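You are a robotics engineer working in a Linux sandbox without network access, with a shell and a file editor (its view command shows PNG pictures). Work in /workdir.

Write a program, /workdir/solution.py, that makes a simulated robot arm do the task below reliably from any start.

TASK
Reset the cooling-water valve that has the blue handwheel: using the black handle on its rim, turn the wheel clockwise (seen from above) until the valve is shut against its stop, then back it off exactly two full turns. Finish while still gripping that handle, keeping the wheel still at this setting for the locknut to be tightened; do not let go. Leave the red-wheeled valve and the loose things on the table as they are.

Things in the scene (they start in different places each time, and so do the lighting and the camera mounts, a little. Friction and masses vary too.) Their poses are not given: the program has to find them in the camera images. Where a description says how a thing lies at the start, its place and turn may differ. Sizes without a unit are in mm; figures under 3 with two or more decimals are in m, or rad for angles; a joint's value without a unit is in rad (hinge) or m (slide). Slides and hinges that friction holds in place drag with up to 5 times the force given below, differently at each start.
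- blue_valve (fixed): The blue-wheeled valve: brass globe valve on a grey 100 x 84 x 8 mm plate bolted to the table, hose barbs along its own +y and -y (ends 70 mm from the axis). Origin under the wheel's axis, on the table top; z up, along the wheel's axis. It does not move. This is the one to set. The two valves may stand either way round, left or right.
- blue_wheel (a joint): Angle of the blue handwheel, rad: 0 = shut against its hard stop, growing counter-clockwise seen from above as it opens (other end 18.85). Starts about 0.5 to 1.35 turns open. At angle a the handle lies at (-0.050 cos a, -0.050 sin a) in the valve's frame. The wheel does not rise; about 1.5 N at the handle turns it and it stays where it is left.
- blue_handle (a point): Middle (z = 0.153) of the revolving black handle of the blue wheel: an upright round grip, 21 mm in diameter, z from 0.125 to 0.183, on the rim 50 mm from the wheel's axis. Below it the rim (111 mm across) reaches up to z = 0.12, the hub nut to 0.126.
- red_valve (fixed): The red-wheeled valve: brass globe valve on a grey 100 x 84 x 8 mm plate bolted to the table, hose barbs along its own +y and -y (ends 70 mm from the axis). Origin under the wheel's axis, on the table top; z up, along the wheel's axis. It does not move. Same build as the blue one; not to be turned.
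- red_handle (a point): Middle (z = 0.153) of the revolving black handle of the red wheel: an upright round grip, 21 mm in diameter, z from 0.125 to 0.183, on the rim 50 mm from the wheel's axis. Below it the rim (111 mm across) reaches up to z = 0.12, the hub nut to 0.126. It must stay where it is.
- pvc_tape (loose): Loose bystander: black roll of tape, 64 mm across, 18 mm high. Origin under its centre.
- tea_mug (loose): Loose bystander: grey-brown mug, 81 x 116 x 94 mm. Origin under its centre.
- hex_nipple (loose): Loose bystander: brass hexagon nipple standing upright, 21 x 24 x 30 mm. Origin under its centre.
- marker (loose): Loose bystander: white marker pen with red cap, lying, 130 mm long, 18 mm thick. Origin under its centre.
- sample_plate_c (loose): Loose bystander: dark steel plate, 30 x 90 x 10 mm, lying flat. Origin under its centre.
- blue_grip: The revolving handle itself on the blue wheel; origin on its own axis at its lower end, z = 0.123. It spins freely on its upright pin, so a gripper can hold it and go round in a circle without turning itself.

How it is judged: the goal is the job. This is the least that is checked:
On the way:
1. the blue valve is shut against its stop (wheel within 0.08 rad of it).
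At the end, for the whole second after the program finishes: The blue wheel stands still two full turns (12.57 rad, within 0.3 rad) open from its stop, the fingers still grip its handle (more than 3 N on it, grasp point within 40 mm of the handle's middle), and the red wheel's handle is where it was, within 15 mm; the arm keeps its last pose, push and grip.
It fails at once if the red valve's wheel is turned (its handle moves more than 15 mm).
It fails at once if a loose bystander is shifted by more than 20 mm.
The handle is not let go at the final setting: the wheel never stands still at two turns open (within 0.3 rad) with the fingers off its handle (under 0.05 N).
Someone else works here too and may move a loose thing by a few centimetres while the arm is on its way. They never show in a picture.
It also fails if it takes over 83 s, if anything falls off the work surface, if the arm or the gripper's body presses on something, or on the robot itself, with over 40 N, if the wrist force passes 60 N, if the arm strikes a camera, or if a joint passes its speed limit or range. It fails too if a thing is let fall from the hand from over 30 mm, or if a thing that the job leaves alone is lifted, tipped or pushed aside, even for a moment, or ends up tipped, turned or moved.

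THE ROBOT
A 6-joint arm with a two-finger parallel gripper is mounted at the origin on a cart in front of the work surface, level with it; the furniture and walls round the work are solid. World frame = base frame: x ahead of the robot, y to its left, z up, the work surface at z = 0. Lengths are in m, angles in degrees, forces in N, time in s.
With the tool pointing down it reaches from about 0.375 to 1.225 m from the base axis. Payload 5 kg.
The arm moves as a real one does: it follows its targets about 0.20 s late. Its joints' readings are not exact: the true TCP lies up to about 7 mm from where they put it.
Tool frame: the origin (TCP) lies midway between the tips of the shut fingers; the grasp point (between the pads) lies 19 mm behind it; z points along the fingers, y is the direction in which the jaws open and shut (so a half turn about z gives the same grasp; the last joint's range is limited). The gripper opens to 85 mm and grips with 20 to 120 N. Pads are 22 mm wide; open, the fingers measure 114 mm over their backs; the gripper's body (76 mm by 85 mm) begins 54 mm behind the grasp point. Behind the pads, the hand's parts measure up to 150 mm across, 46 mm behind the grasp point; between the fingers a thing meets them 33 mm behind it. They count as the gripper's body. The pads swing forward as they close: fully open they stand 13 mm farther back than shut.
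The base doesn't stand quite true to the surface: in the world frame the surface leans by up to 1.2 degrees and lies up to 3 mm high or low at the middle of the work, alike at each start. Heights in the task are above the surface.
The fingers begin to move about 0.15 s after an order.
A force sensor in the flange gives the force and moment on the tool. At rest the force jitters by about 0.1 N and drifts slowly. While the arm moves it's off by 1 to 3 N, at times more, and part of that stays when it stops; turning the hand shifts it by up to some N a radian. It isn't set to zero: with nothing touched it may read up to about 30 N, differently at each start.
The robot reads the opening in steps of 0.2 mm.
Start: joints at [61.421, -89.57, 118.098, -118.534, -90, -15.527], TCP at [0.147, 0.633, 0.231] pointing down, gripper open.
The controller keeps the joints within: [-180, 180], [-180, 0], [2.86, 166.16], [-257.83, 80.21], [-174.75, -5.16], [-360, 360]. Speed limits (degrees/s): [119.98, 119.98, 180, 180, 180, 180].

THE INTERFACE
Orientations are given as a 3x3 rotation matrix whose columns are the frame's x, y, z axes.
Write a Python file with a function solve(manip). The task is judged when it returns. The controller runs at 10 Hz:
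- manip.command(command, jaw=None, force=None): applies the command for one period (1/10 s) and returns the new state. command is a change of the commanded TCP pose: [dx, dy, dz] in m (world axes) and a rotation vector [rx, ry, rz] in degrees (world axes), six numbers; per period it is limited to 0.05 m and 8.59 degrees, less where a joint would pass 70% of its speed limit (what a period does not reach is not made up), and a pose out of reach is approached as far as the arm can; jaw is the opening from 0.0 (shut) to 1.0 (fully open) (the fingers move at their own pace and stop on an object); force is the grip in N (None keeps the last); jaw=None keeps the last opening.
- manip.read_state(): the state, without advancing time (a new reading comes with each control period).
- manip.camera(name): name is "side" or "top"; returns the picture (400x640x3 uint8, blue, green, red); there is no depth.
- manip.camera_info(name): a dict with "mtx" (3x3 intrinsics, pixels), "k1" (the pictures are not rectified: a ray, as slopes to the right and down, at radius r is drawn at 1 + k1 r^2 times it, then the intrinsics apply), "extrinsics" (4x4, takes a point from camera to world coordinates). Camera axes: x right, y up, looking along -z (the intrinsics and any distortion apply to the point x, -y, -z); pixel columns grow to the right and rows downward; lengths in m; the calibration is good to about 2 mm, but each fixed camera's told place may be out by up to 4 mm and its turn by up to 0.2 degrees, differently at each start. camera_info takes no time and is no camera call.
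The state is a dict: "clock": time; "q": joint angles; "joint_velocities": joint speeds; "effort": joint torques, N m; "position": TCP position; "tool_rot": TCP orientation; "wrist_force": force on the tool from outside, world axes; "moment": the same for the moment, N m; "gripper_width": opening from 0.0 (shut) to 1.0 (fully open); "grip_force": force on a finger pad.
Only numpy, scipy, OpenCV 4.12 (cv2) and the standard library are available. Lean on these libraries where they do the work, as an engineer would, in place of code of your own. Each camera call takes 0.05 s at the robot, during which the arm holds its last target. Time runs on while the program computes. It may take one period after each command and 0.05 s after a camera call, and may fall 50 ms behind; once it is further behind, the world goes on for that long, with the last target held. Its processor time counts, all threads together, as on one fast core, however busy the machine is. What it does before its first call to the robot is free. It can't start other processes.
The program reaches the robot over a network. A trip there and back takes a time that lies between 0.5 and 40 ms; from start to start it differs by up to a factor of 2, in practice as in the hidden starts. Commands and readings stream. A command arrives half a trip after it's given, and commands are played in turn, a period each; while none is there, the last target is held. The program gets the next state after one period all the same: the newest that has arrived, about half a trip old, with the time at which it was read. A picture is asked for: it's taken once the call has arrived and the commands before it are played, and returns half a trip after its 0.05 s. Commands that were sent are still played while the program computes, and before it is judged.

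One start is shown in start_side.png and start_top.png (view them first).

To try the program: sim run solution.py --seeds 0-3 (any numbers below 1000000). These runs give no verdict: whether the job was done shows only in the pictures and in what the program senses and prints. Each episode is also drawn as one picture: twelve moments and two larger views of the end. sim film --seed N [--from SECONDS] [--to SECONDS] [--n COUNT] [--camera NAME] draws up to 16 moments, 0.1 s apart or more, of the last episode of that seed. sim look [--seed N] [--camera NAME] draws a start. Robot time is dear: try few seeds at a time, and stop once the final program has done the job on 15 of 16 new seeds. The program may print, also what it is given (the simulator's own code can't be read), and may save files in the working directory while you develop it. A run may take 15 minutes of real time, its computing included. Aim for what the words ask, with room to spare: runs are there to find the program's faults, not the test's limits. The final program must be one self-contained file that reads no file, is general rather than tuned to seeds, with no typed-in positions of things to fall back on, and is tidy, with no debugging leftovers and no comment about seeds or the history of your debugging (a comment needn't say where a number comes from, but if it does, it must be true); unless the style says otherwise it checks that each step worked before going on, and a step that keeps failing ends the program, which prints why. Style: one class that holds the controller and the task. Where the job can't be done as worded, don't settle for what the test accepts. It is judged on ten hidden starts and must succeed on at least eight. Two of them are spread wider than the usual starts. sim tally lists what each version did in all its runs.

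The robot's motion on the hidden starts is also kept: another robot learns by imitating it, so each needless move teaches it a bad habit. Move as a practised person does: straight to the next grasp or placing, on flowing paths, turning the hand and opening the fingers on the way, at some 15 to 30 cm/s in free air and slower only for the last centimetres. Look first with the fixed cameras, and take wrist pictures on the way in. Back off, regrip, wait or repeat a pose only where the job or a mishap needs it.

View /workdir/start_side.png

View /workdir/start_top.png

```bash
cd /workdir; ls -la; sim --help; sim run --help; sim look --help; sim film --help; nproc; python3 -V
```

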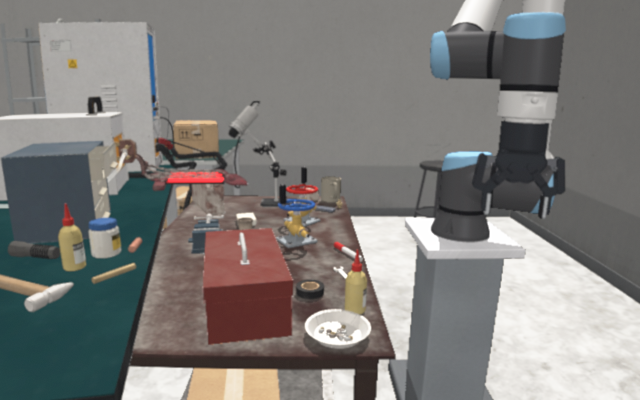

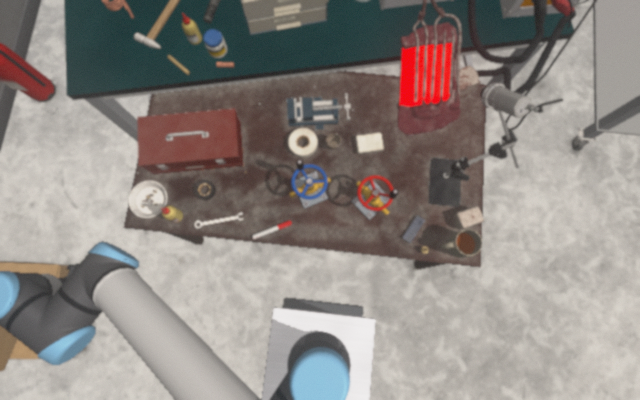

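```text
total 656
drwxr-xr-x  3 agent agent   4096 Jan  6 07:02 .
drwxr-xr-x 23 root  root    4096 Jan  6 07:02 ..
drwxr-xr-x  2 agent agent   4096 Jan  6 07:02 pics
-rw-r--r--  1 agent agent 283138 Jan  1  1970 start_side.png
-rw-r--r--  1 agent agent 372136 Jan  1  1970 start_top.png
usage: sim [-h] {run,look,film,tally} ...

positional arguments:
  {run,look,film,tally}

options:
  -h, --help            show this help message and exit
usage: sim run [-h] [--seeds SEEDS] [--film] program

positional arguments:
  program

options:
  -h, --help     show this help message and exit
  --seeds SEEDS
  --film
usage: sim look [-h] [--seed SEED] [--camera CAMERA]

options:
  -h, --help       show this help message and exit
  --seed SEED
  --camera CAMERA
usage: sim film [-h] [--seed SEED] [--from START] [--to STOP] [--n N]
                [--camera CAMERA]

options:
  -h, --help       show this help message and exit
  --seed SEED
  --from START
  --to STOP
  --n N
  --camera CAMERA
4
Python 3.13.15
```

```bash
cd /workdir; mkdir -p data; cat > probe.py <<'E'
import numpy as np, cv2, pickle, time, os
def solve(manip):
    s=manip.read_state()
    d={'s':s}
    for n in ('top','side'):
        d[n]=manip.camera(n); d[n+'_info']=manip.camera_info(n)
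        d[n+'2']=manip.camera(n)
    print(s); print(d['top_info'],d['side_info'])
    pickle.dump(d,open('data/p_%d.pkl'%time.time_ns(),'wb'))
E
time sim run probe.py --seeds 0-1; ls data pics; sim tally
```

```text
seed 0: ran (1.62 s)
  peaks (forces smoothed over 0.04 s; joint_speed as a share of its limit): {'wrist_N': 0.02, 'joint_speed': 0.0}
  printed:
    {'clock': 0.0, 'q': array([  61.42089204,  -89.57057662,  118.09838399, -118.53344409,
            -90.00017196,  -15.52762034]), 'joint_velocities': array([ 0.0478578 , -0.01853955, -0.0161271 , -0.02166926, -0.04291158,
           -0.00129543]), 'effort': array([ 5.91927906e-01, -4.27035579e+01, -4.11195327e+01, -4.08314165e+00,
            2.09808030e-02,  2.10434896e-03]), 'position': array([0.14680321, 0.63322198, 0.23134343]), 'tool_rot': array([[ 2.25826558e-01,  9.74167523e-01,  4.96974804e-05],
           [ 9.74167520e-01, -2.25826561e-01,  8.49567151e-05],
           [ 9.39850839e-05,  2.92281887e-05, -9.99999995e-01]]), 'wrist_force': array([  9.09898231,  17.50909781, -29.32906813]), 'moment': array([ 0.46500168, -0.56482689, -0.19158599]), 'grip_force': 0.0, 'gripper_width': 1.0004683840749415}
    {'mtx': array([[438.72789562,   0.        , 320.87791649],
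           [  0.        , 438.72789562, 194.1022125 ],
           [  0.        ,   0.        ,   1.        ]]), 'k1': 0.03222098199659898, 'extrinsics': array([[-3.09686750e-03,  9.76569700e-01, -2.15179064e-01,
             2.14487135e-01],
           [-9.99994317e-01, -3.31110436e-03, -6.35165371e-04,
             4.71957282e-02],
           [-1.33276359e-03,  2.15175874e-01,  9.76574404e-01,
             1.39857155e+00],
           [ 0.00000000e+00,  0.00000000e+00,  0.00000000e+00,
             1.00000000e+00]])} {'mtx': array([[427.4763272 ,   0.        , 313.64554376],
           [  0.        , 427.4763272 , 198.76719695],
           [  0.        ,   0.        ,   1.        ]]), 'k1': -0.09069531464292761, 'extrinsics': array([[-0.99964035, -0.02672038,  0.00227765,  0.4831188 ],
           [ 0.0087746 , -0.24564264,  0.96932074,  1.31338024],
           [-0.02534114,  0.96899211,  0.24578875,  0.44459542],
           [ 0.        ,  0.        ,  0.        ,  1.        ]])}
seed 1: ran (1.65 s)
  peaks (forces smoothed over 0.04 s; joint_speed as a share of its limit): {'wrist_N': 0.02, 'joint_speed': 0.0}
  printed:
    {'clock': 0.0, 'q': array([  61.42110201,  -89.57038418,  118.09809115, -118.5336531 ,
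            -90.00011265,  -15.52706494]), 'joint_velocities': array([ 0.0213887 ,  0.00011931, -0.0104817 , -0.00733196,  0.03074365,
            0.03210249]), 'effort': array([ 5.93090257e-01, -4.27105867e+01, -4.11168798e+01, -4.08234564e+00,
            2.69038824e-02,  4.95178976e-03]), 'position': array([0.14680259, 0.63322626, 0.23134494]), 'tool_rot': array([[ 2.25832431e-01,  9.74166162e-01,  5.13713312e-05],
           [ 9.74166158e-01, -2.25832435e-01,  9.01943800e-05],
           [ 9.94656257e-05,  2.96753963e-05, -9.99999995e-01]]), 'wrist_force': array([  2.61315597, -16.67706539,  -7.56249568]), 'moment': array([-0.18415446,  0.05790225, -0.17215917]), 'grip_force': 0.0, 'gripper_width': 1.0004683840749415}
    {'mtx': array([[438.72789562,   0.        , 320.87791649],
           [  0.        , 438.72789562, 194.1022125 ],
           [  0.        ,   0.        ,   1.        ]]), 'k1': 0.03222098199659898, 'extrinsics': array([[-0.01911753,  0.98139996, -0.19102002,  0.21676772],
           [-0.99981538, -0.01839617,  0.00554917,  0.03575732],
           [ 0.00193192,  0.19109084,  0.98157046,  1.39567163],
           [ 0.        ,  0.        ,  0.        ,  1.        ]])} {'mtx': array([[427.4763272 ,   0.        , 313.64554376],
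           [  0.        , 427.4763272 , 198.76719695],
           [  0.        ,   0.        ,   1.        ]]), 'k1': -0.09069531464292761, 'extrinsics': array([[-0.99952766, -0.02507054,  0.01777413,  0.50040019],
           [ 0.02383361, -0.26724237,  0.96333456,  1.31852284],
           [-0.01940131,  0.96330316,  0.26771366,  0.46775537],
           [ 0.        ,  0.        ,  0.        ,  1.        ]])}
2 run
data:
p_1799219019835442367.pkl
p_1799219020366786682.pkl

pics:
version 1, probe.py: 2 runs, on seeds 0-1; peak wrist force 0 N, highest fall 0 mm, largest shift of a thing to be left alone 0 mm
The program as it stands hasn't run.

real	0m26.212s
user	0m0.059s
sys	0m0.016s
```

```bash
cd /workdir; sed -i '/print(s)/d' probe.py; sim run probe.py --seeds 2-15 | grep -c ran; ls pics data; cat > view.py <<'E'
import numpy as np, cv2, pickle, glob
D=[pickle.load(open(f,'rb')) for f in sorted(glob.glob('data/p_*.pkl'))]
if __name__=='__main__':
  for k in range(2):
    t=[cv2.resize(d['top'][120:270,230:450],None,fx=2.2,fy=2.2,interpolation=cv2.INTER_CUBIC) for d in D[8*k:8*k+8]]
    s=[cv2.resize(d['side'][140:290,200:420],None,fx=2.2,fy=2.2,interpolation=cv2.INTER_CUBIC) for d in D[8*k:8*k+8]]
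    cv2.imwrite('pics/m%d.png'%k,np.vstack([np.hstack(t[:4]),np.hstack(s[:4]),np.hstack(t[4:]),np.hstack(s[4:])]))
E
python3 view.py
```

View /workdir/pics/m0.png

View /workdir/pics/m1.png

```text
14
data:
p_1799219019835442367.pkl
p_1799219020366786682.pkl
p_1799219052832290577.pkl
p_1799219052859267368.pkl
p_1799219055655515049.pkl
p_1799219057017128834.pkl
p_1799219072907927454.pkl
p_1799219080138706413.pkl
p_1799219082810063883.pkl
p_1799219085736178597.pkl
p_1799219093039432751.pkl
p_1799219098375033995.pkl
p_1799219102804085548.pkl
p_1799219107517905578.pkl
p_1799219111389306203.pkl
p_1799219116040116029.pkl

pics:
```

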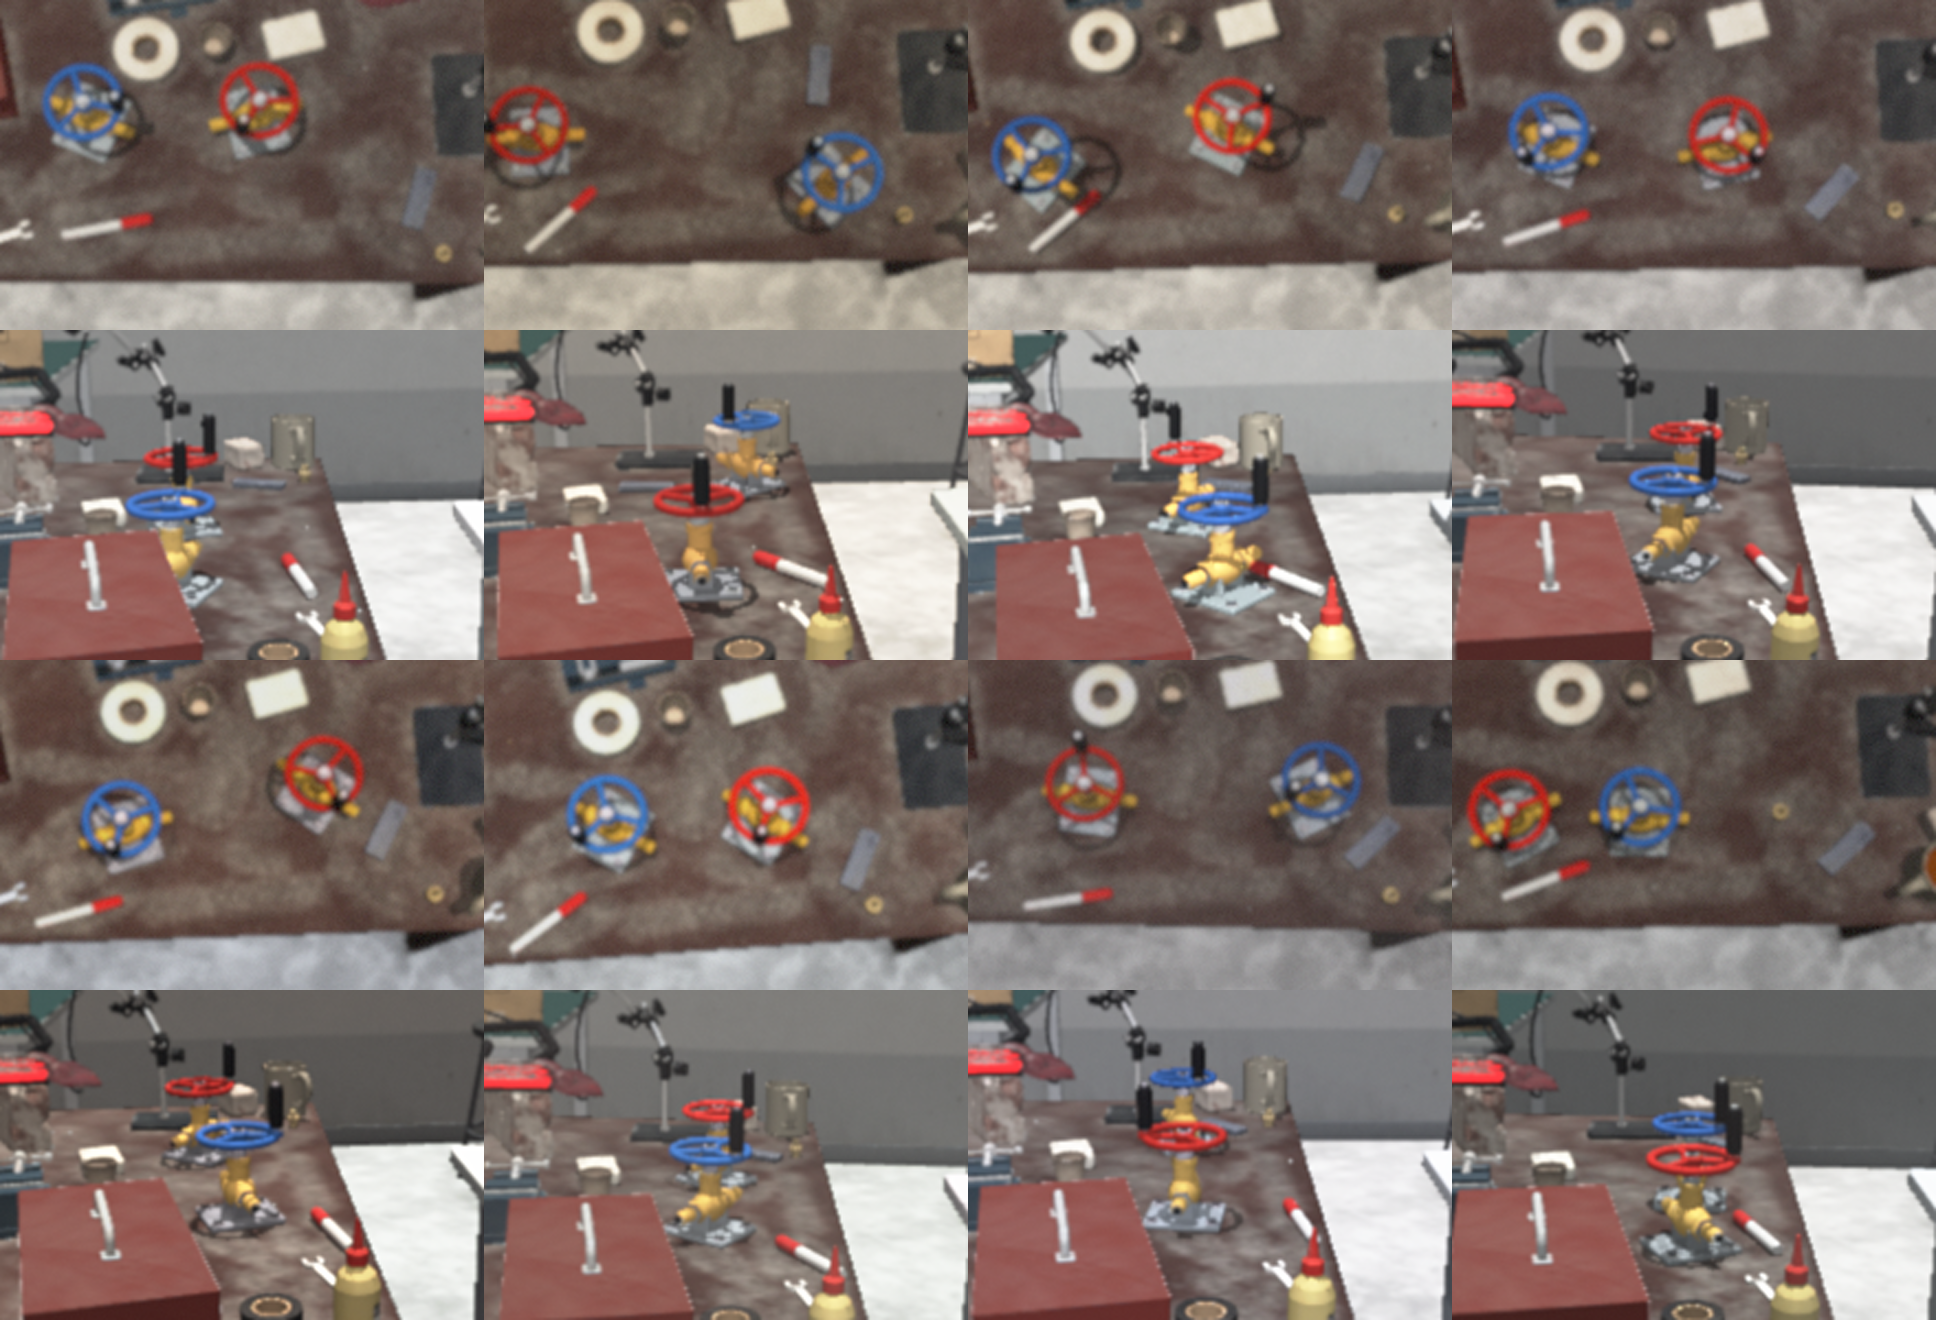

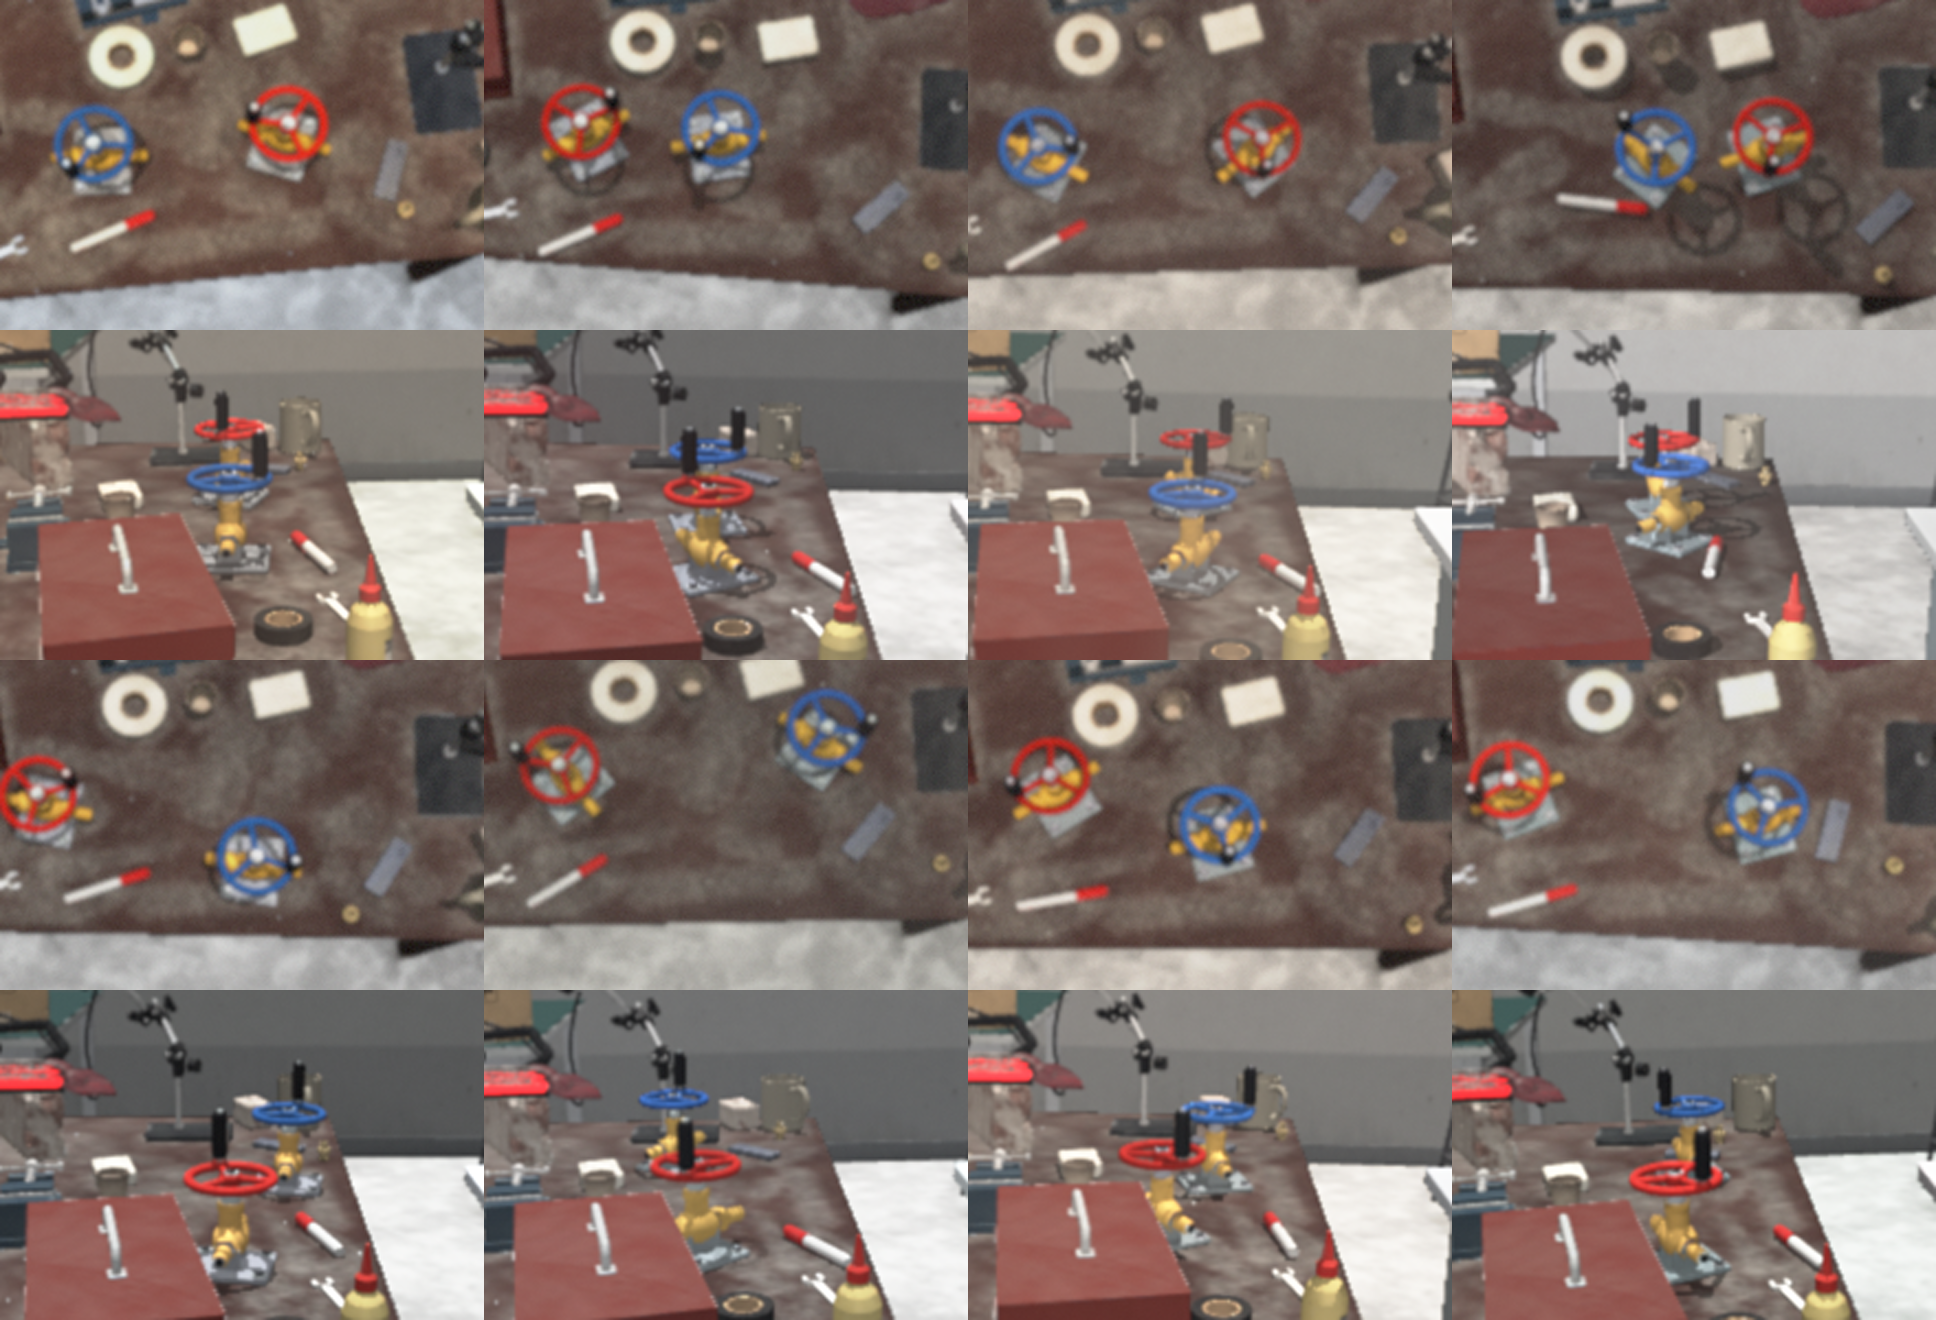

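```bash
cd /workdir; cat > per.py <<'E'
import numpy as np, cv2
from scipy import ndimage, optimize
class Cam:
    def __init__(s,info):
        s.K=np.array(info['mtx']); s.dist=np.array([info['k1'],0,0,0.]); T=np.array(info['extrinsics'])
        s.o=T[:3,3]; s.R=T[:3,:3]@np.diag([1,-1,-1.])
    def proj(s,P):
        P=np.asarray(P,float); c=(P-s.o)@s.R; xy=c[...,:2]/c[...,2:]
        xy=xy*(1+s.dist[0]*(xy**2).sum(-1,keepdims=True))
        return xy*np.diag(s.K)[:2]+s.K[:2,2]
    def sample(s,img,P):
        uv=s.proj(P).astype(np.float32)
        return cv2.remap(img,uv[...,0],uv[...,1],cv2.INTER_LINEAR)
E
cat > t1.py <<'E'
from view import *; from per import *
rows=[];
for d in D:
    c=Cam(d['top_info']); img=d['top'].astype(np.float32)
    xs=np.arange(.25,.85,.002); ys=np.arange(-.5,.5,.002)
    X,Y=np.meshgrid(xs,ys,indexing='ij'); P=np.dstack([X,Y,0*X+.115])
    o=c.sample(img,P); b=np.clip((o[...,0]-o[...,2])/(o.sum(-1)+30),0,.3)
    r=np.hypot(*np.mgrid[-36:37,-36:37])*.002
    ring=np.exp(-((r-.050)/.004)**2); out=np.exp(-((r-.066)/.004)**2)
    k=ring/ring.sum()-out/out.sum()
    sc=cv2.filter2D(b,-1,k); i,j=np.unravel_index(sc.argmax(),sc.shape)
    s2=sc.copy(); s2[max(0,i-40):i+40,j-40:j+40]=0
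    print(xs[i].round(3),ys[j].round(3),sc.max().round(3),s2.max().round(3), np.std(d['top'].astype(float)-d['top2']).round(1))
    g=np.arange(.09,-.09,-.00075); X,Y=np.meshgrid(xs[i]+g,ys[j]+g,indexing='ij')
    rows.append(c.sample(d['top'],np.dstack([X,Y,0*X+.115])))
cv2.imwrite('pics/a.png',np.vstack([np.hstack(rows[k:k+4]) for k in range(0,16,4)]))
E
python3 t1.py
```

View /workdir/pics/a.png

```text
0.586 0.21 0.215 0.038 2.3
0.45 -0.184 0.198 0.041 2.4
0.5 0.226 0.197 0.038 2.3
0.528 0.18 0.223 0.043 2.3
0.5 0.144 0.231 0.052 2.4
0.524 0.13 0.224 0.051 2.4
0.542 -0.184 0.189 0.035 2.4
0.5 0.03 0.232 0.045 2.5
0.534 0.172 0.192 0.05 2.4
0.544 0.004 0.227 0.043 2.4
0.514 0.196 0.196 0.028 2.2
0.522 0.034 0.222 0.046 2.4
0.442 -0.05 0.209 0.044 2.4
0.6 -0.158 0.197 0.03 2.2
0.498 -0.03 0.217 0.041 2.3
0.516 -0.112 0.182 0.029 2.2
```

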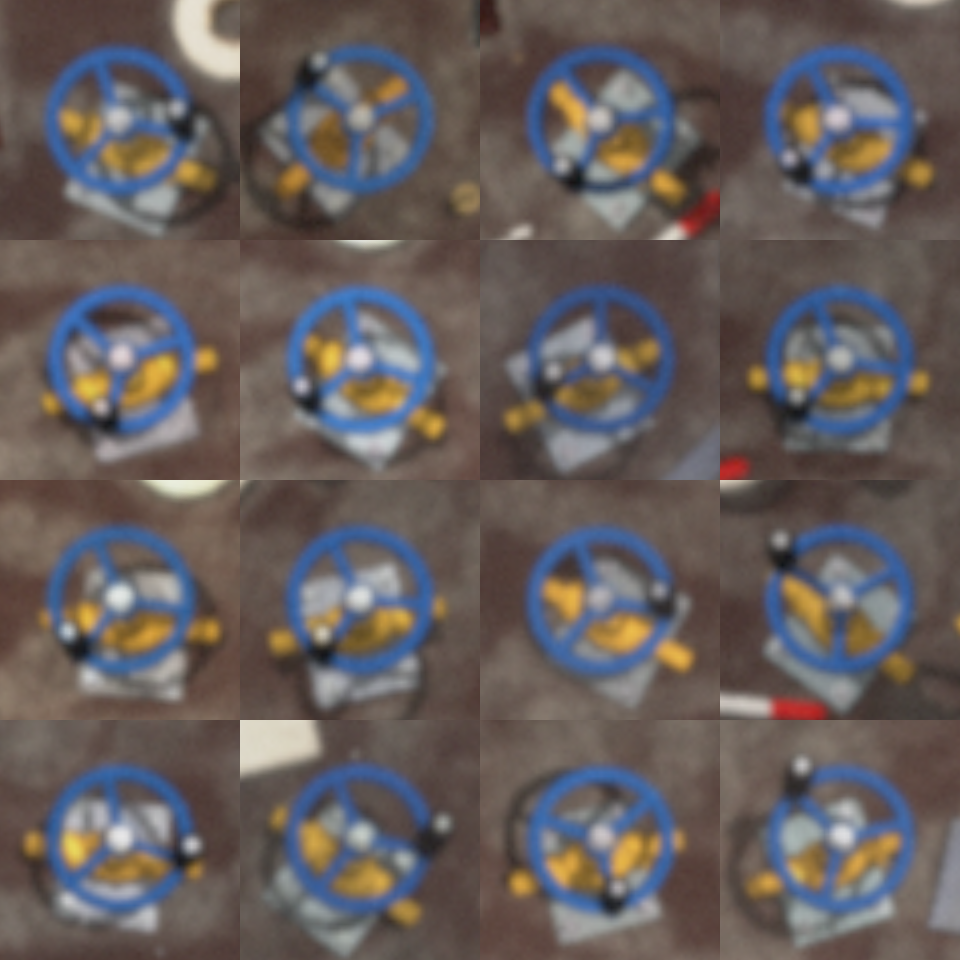

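```bash
cd /workdir; cat >> per.py <<'E'
def polar(c,ang,rad,z):
    A,R=np.meshgrid(ang,rad,indexing='ij')
    return np.dstack([c[0]+R*np.cos(A),c[1]+R*np.sin(A),0*A+z])
def samp(cam,img,P):
    uv=cam.proj(P); return ndimage.map_coordinates(img,[uv[...,1],uv[...,0]],order=1,mode='nearest')
def find(cam,img):
    img=img.astype(np.float32); B,G,R=img.transpose(2,0,1); S=B+G+R+30
    blue=np.clip((B-R)/S,0,.3); brass=np.clip((np.minimum(R,G*1.2)-B)/S-.08,0,.3)
    xs=np.arange(.25,.95,.003); ys=np.arange(-.6,.6,.003)
    X,Y=np.meshgrid(xs,ys,indexing='ij'); b=cam.sample(blue,np.dstack([X,Y,0*X+.115]))
    r=np.hypot(*np.mgrid[-25:26,-25:26])*.003
    ring=np.exp(-((r-.050)/.004)**2); out=np.exp(-((r-.066)/.004)**2)
    sc=cv2.filter2D(b,-1,ring/ring.sum()-out/out.sum()); i,j=np.unravel_index(sc.argmax(),sc.shape)
    c=np.array([xs[i],ys[j]])
    ang=np.radians(np.arange(0,360,1.)); rad=np.arange(.040,.0641,.001)
    for _ in range(3):
        p=samp(cam,blue,polar(c,ang[::4],rad,.115)); p=np.clip(p-.4*p.max(1,keepdims=True),0,None)
        w=p.max(1); ok=w>.6*np.median(w); rr=(p@rad)[ok]/p.sum(1)[ok]
        pts=c+rr[:,None]*np.c_[np.cos(ang[::4]),np.sin(ang[::4])][ok]
        f=optimize.least_squares(lambda v:np.linalg.norm(pts-v[:2],axis=1)-v[2],[*c,.05],loss='soft_l1',f_scale=.0005); c=f.x[:2]
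    sp=samp(cam,blue,polar(c,ang,np.arange(.018,.040,.002),.115)).mean(1).reshape(3,120).mean(0)
    sp=ndimage.gaussian_filter1d(sp,4,mode='wrap'); k=sp.argmax()
    cand=ang[[k,k+120,k+240]]
    hb=np.mean([samp(cam,blue,polar(c,cand,[.046,.05,.054],z)) for z in (.125,.135,.145)],axis=(0,2))
    hd=np.mean([samp(cam,S,polar(c,cand,[.046,.05,.054],z)) for z in (.125,.135,.145)],axis=(0,2))
    a=cand[hb.argmin()]
    # cap
    aa=a+np.radians(np.arange(-20,20.1,1)); rr=np.arange(.038,.0621,.001)
    cap=samp(cam,ndimage.gaussian_filter(np.minimum(R,B),.6),polar(c,aa,rr,.185)); ci,cj=np.unravel_index(cap[8:-8,5:-5].argmax(),cap[8:-8,5:-5].shape)
    res=[]
    for z in (.025,.03,.035,.04,.045):
        y=samp(cam,brass,polar(c,ang,np.arange(.035,.069,.002),z)).mean(1).reshape(2,180).mean(0)
        y=ndimage.gaussian_filter1d(y,3,mode='wrap'); res.append((int(y.argmax()),round(float(y.max()),3)))
    print(c.round(4),f.x[2].round(4),np.degrees(a).round(),hb.round(3),hd.round(),'cap',ci+8-20,rr[cj+5].round(3),res)
    return c,a
E
cat > t2.py <<'E'
from view import *; from per import *
rows=[]
for d in D:
    c,a=find(Cam(d['top_info']),d['top'])
    h=c+.05*np.array([np.cos(a),np.sin(a)])
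    s=Cam(d['side_info']); v=np.r_[h-s.o[:2],0]; v/=np.linalg.norm(v); u=np.array([v[1],-v[0],0])
    U,Z=np.meshgrid(np.arange(-.12,.12,.001),np.arange(.28,.04,-.001))
    im=s.sample(d['side'],np.r_[h,0]+U[...,None]*u+Z[...,None]*[0,0,1])
    cv2.rectangle(im,(109,97),(131,155),(0,255,0)); rows.append(im)
cv2.imwrite('pics/a.png',np.vstack([np.hstack(rows[k:k+4]) for k in range(0,16,4)]))
E
python3 t2.py
```

View /workdir/pics/a.png

```text
[0.5851 0.2107] 0.0499 260.0 [0.127 0.261 0.034] [298. 340. 156.] cap -3 0.05 [(66, 0.128), (66, 0.129), (66, 0.128), (66, 0.126), (66, 0.121)]
[ 0.4508 -0.1835] 0.0497 53.0 [0.039 0.238 0.118] [144. 347. 310.] cap 0 0.049 [(135, 0.103), (135, 0.103), (135, 0.102), (135, 0.101), (135, 0.099)]
[0.4996 0.2253] 0.0501 156.0 [0.143 0.014 0.273] [273. 191. 325.] cap 4 0.05 [(51, 0.15), (51, 0.149), (51, 0.146), (51, 0.142), (51, 0.137)]
[0.5273 0.1811] 0.05 147.0 [0.142 0.026 0.244] [330. 154. 363.] cap 0 0.05 [(65, 0.107), (65, 0.105), (65, 0.103), (65, 0.099), (65, 0.095)]
[0.5002 0.143 ] 0.0496 169.0 [0.153 0.02  0.258] [339. 195. 357.] cap 1 0.05 [(106, 0.068), (106, 0.073), (105, 0.078), (105, 0.081), (105, 0.083)]
[0.5236 0.1297] 0.0496 132.0 [0.143 0.05  0.249] [370. 172. 407.] cap 1 0.051 [(56, 0.135), (56, 0.132), (56, 0.129), (56, 0.125), (55, 0.12)]
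[ 0.5424 -0.1839] 0.0498 119.0 [0.004 0.219 0.118] [196. 290. 274.] cap 0 0.051 [(118, 0.114), (118, 0.118), (118, 0.119), (118, 0.119), (118, 0.116)]
[0.4996 0.0304] 0.05 142.0 [0.169 0.024 0.242] [308. 178. 302.] cap -1 0.051 [(87, 0.07), (87, 0.075), (87, 0.078), (87, 0.08), (87, 0.08)]
[0.5342 0.1714] 0.0497 142.0 [0.11  0.021 0.203] [331. 146. 373.] cap 1 0.05 [(83, 0.08), (82, 0.085), (82, 0.089), (82, 0.091), (82, 0.091)]
[0.5443 0.0046] 0.0498 148.0 [0.14  0.017 0.213] [315. 167. 343.] cap 0 0.051 [(101, 0.071), (101, 0.072), (101, 0.071), (101, 0.068), (100, 0.064)]
[0.5132 0.1957] 0.0499 262.0 [0.118 0.23  0.004] [346. 358. 201.] cap -2 0.051 [(62, 0.139), (62, 0.138), (62, 0.135), (61, 0.132), (61, 0.127)]
[0.5224 0.0343] 0.0499 57.0 [0.02  0.285 0.183] [149. 341. 325.] cap 2 0.048 [(53, 0.102), (53, 0.101), (53, 0.099), (53, 0.096), (53, 0.091)]
[ 0.4429 -0.0493] 0.0499 252.0 [0.17  0.259 0.033] [339. 346. 228.] cap -1 0.05 [(81, 0.069), (81, 0.071), (80, 0.072), (80, 0.072), (80, 0.07)]
[ 0.6007 -0.1574] 0.05 260.0 [0.144 0.235 0.001] [300. 333. 149.] cap 0 0.05 [(53, 0.063), (52, 0.067), (52, 0.071), (51, 0.073), (51, 0.074)]
[ 0.4977 -0.0303] 0.0499 189.0 [0.197 0.028 0.169] [358. 200. 361.] cap 2 0.051 [(106, 0.084), (106, 0.085), (106, 0.086), (106, 0.087), (106, 0.086)]
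[ 0.5167 -0.1123] 0.0498 45.0 [0.004 0.235 0.152] [173. 370. 334.] cap 0 0.049 [(108, 0.105), (108, 0.104), (108, 0.102), (108, 0.099), (108, 0.093)]
```

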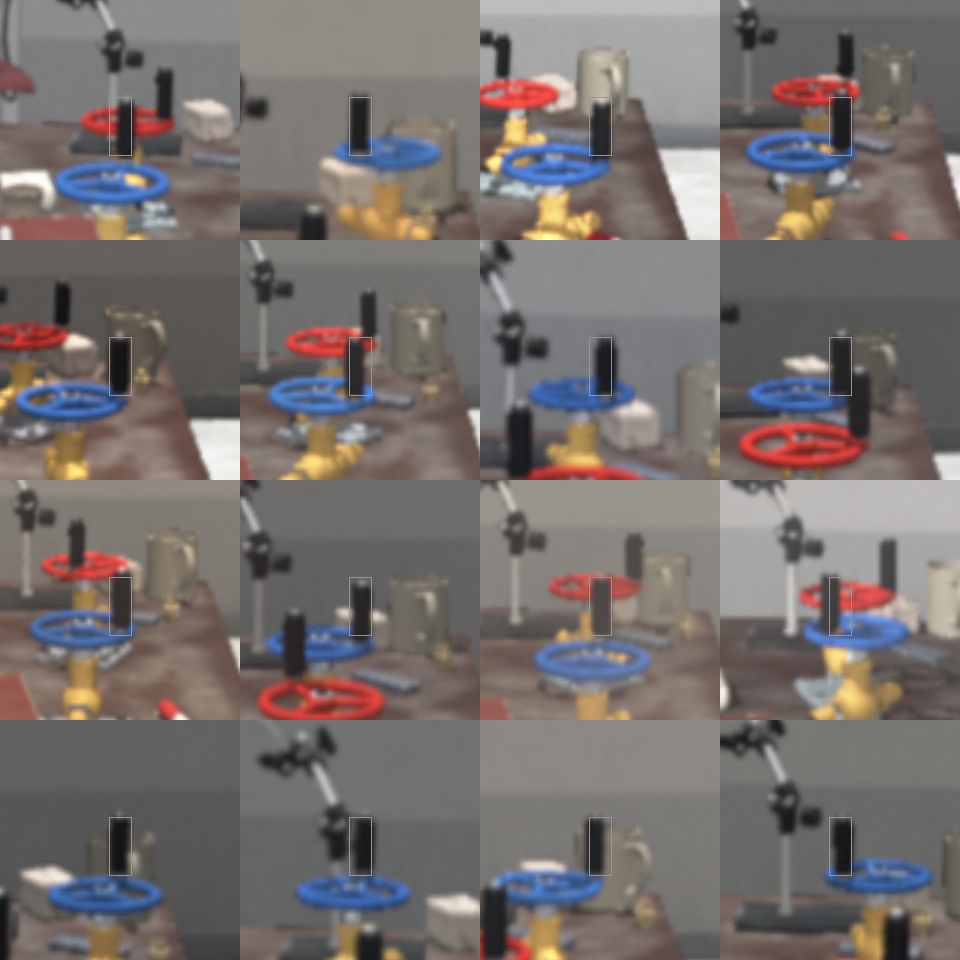

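```bash
cd /workdir; cat per.py > exp1.py; cat >> exp1.py <<'E'
import pickle,time
from scipy.spatial.transform import Rotation as Rot
def solve(m):
    L=[]; pics=[]
    s=m.read_state(); top=m.camera('top'); side=m.camera('side'); ti=m.camera_info('top'); si=m.camera_info('side')
    c,a=find(Cam(ti),top); h=c+.05*np.array([np.cos(a),np.sin(a)])
    cmd=s['position'].copy(); st={'yaw':np.arctan2(s['tool_rot'][1,1],s['tool_rot'][0,1])}
    def go(p,yaw=None,tag='',**k):
        dy=0 if yaw is None else yaw-st['yaw']; st['yaw']+=dy
        s=m.command([*(p-cmd),0,0,np.degrees(dy)],**k); cmd[:]=p; L.append((tag,cmd.copy(),s)); return s
    v=h-np.array(si['extrinsics'])[:2,3]; y1=np.arctan2(v[1],v[0]); y0=st['yaw']; p0=cmd.copy()
    r0,t0,r1,t1=np.hypot(*p0[:2]),np.arctan2(p0[1],p0[0]),np.hypot(*h),np.arctan2(h[1],h[0])
    for u in np.linspace(0,1,36)[1:]:
        u=u*u*(3-2*u); r=r0+(r1-r0)*u; t=t0+(t1-t0)*u
        go(np.array([r*np.cos(t),r*np.sin(t),p0[2]]),y0+(y1-y0)*u,'fly',jaw=.6)
    for i in range(5): s=go(cmd.copy(),tag='hover')
    pics.append((s,m.camera('side'),m.camera('top')))
    for z in np.linspace(p0[2],.144,15)[1:]:
        s=go(np.r_[h,z],tag='down')
    for i in range(5): s=go(cmd.copy(),tag='rest')
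    pics.append((s,m.camera('side'),m.camera('top')))
    f0=s['wrist_force'].copy()
    for w in np.linspace(.6,0,20):
        s=go(cmd.copy(),tag='close',jaw=w,force=40)
    for i in range(15):
        f=s['wrist_force']-f0
        s=go(cmd+np.clip(f*2e-5,-.0005,.0005),tag='relax')
    pics.append((s,m.camera('side'),m.camera('top')))
    e=np.array([np.cos(a),np.sin(a),0])
    for d in (e,-e,-e,e,np.array([0,0,1.]),np.array([0,0,-1.])):
        go(cmd+d*.001,tag='step')
        for i in range(6): go(cmd.copy(),tag='hold')
    cc=cmd-.05*e
    for i in range(1,60):
        b=a-i*.02; s=go(cc+.05*np.array([np.cos(b),np.sin(b),0]),tag='turn')
        if np.linalg.norm(s['wrist_force']-f0)>30: break
    pickle.dump(dict(L=L,pics=pics,top=top,side=side,ti=ti,si=si,c=c,a=a,f0=f0),open('data/e1_%d.pkl'%int(np.degrees(a)),'wb'))
E
sim run exp1.py --seeds 0,3; ls data pics
```

```text
seed 0: ran (21.61 s, 0.15 s of it while the program computed)
  peaks (forces smoothed over 0.04 s; joint_speed as a share of its limit): {'wrist_N': 20.99, 'joint_speed': 0.22}
  printed:
    [0.5851 0.2107] 0.0499 260.0 [0.127 0.261 0.034] [298. 340. 156.] cap -3 0.05 [(66, 0.128), (66, 0.129), (66, 0.128), (66, 0.126), (66, 0.121)]
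seed 3: ran (18.32 s, 0.07 s of it while the program computed)
  peaks (forces smoothed over 0.04 s; joint_speed as a share of its limit): {'wrist_N': 31.88, 'joint_speed': 0.2}
  printed:
    [0.5273 0.1811] 0.05 147.0 [0.142 0.026 0.244] [330. 154. 363.] cap 0 0.05 [(65, 0.107), (65, 0.105), (65, 0.103), (65, 0.099), (65, 0.095)]
seed 0 drawn, picture: /workdir/pics/film_18_0.png
seed 3 drawn, picture: /workdir/pics/film_18_3.png
2 run
data:
e1_147.pkl
e1_260.pkl
p_1799219019835442367.pkl
p_1799219020366786682.pkl
p_1799219052832290577.pkl
p_1799219052859267368.pkl
p_1799219055655515049.pkl
p_1799219057017128834.pkl
p_1799219072907927454.pkl
p_1799219080138706413.pkl
p_1799219082810063883.pkl
p_1799219085736178597.pkl
p_1799219093039432751.pkl
p_1799219098375033995.pkl
p_1799219102804085548.pkl
p_1799219107517905578.pkl
p_1799219111389306203.pkl
p_1799219116040116029.pkl

pics:
a.png
film_18_0.png
film_18_3.png
m0.png
m1.png
```

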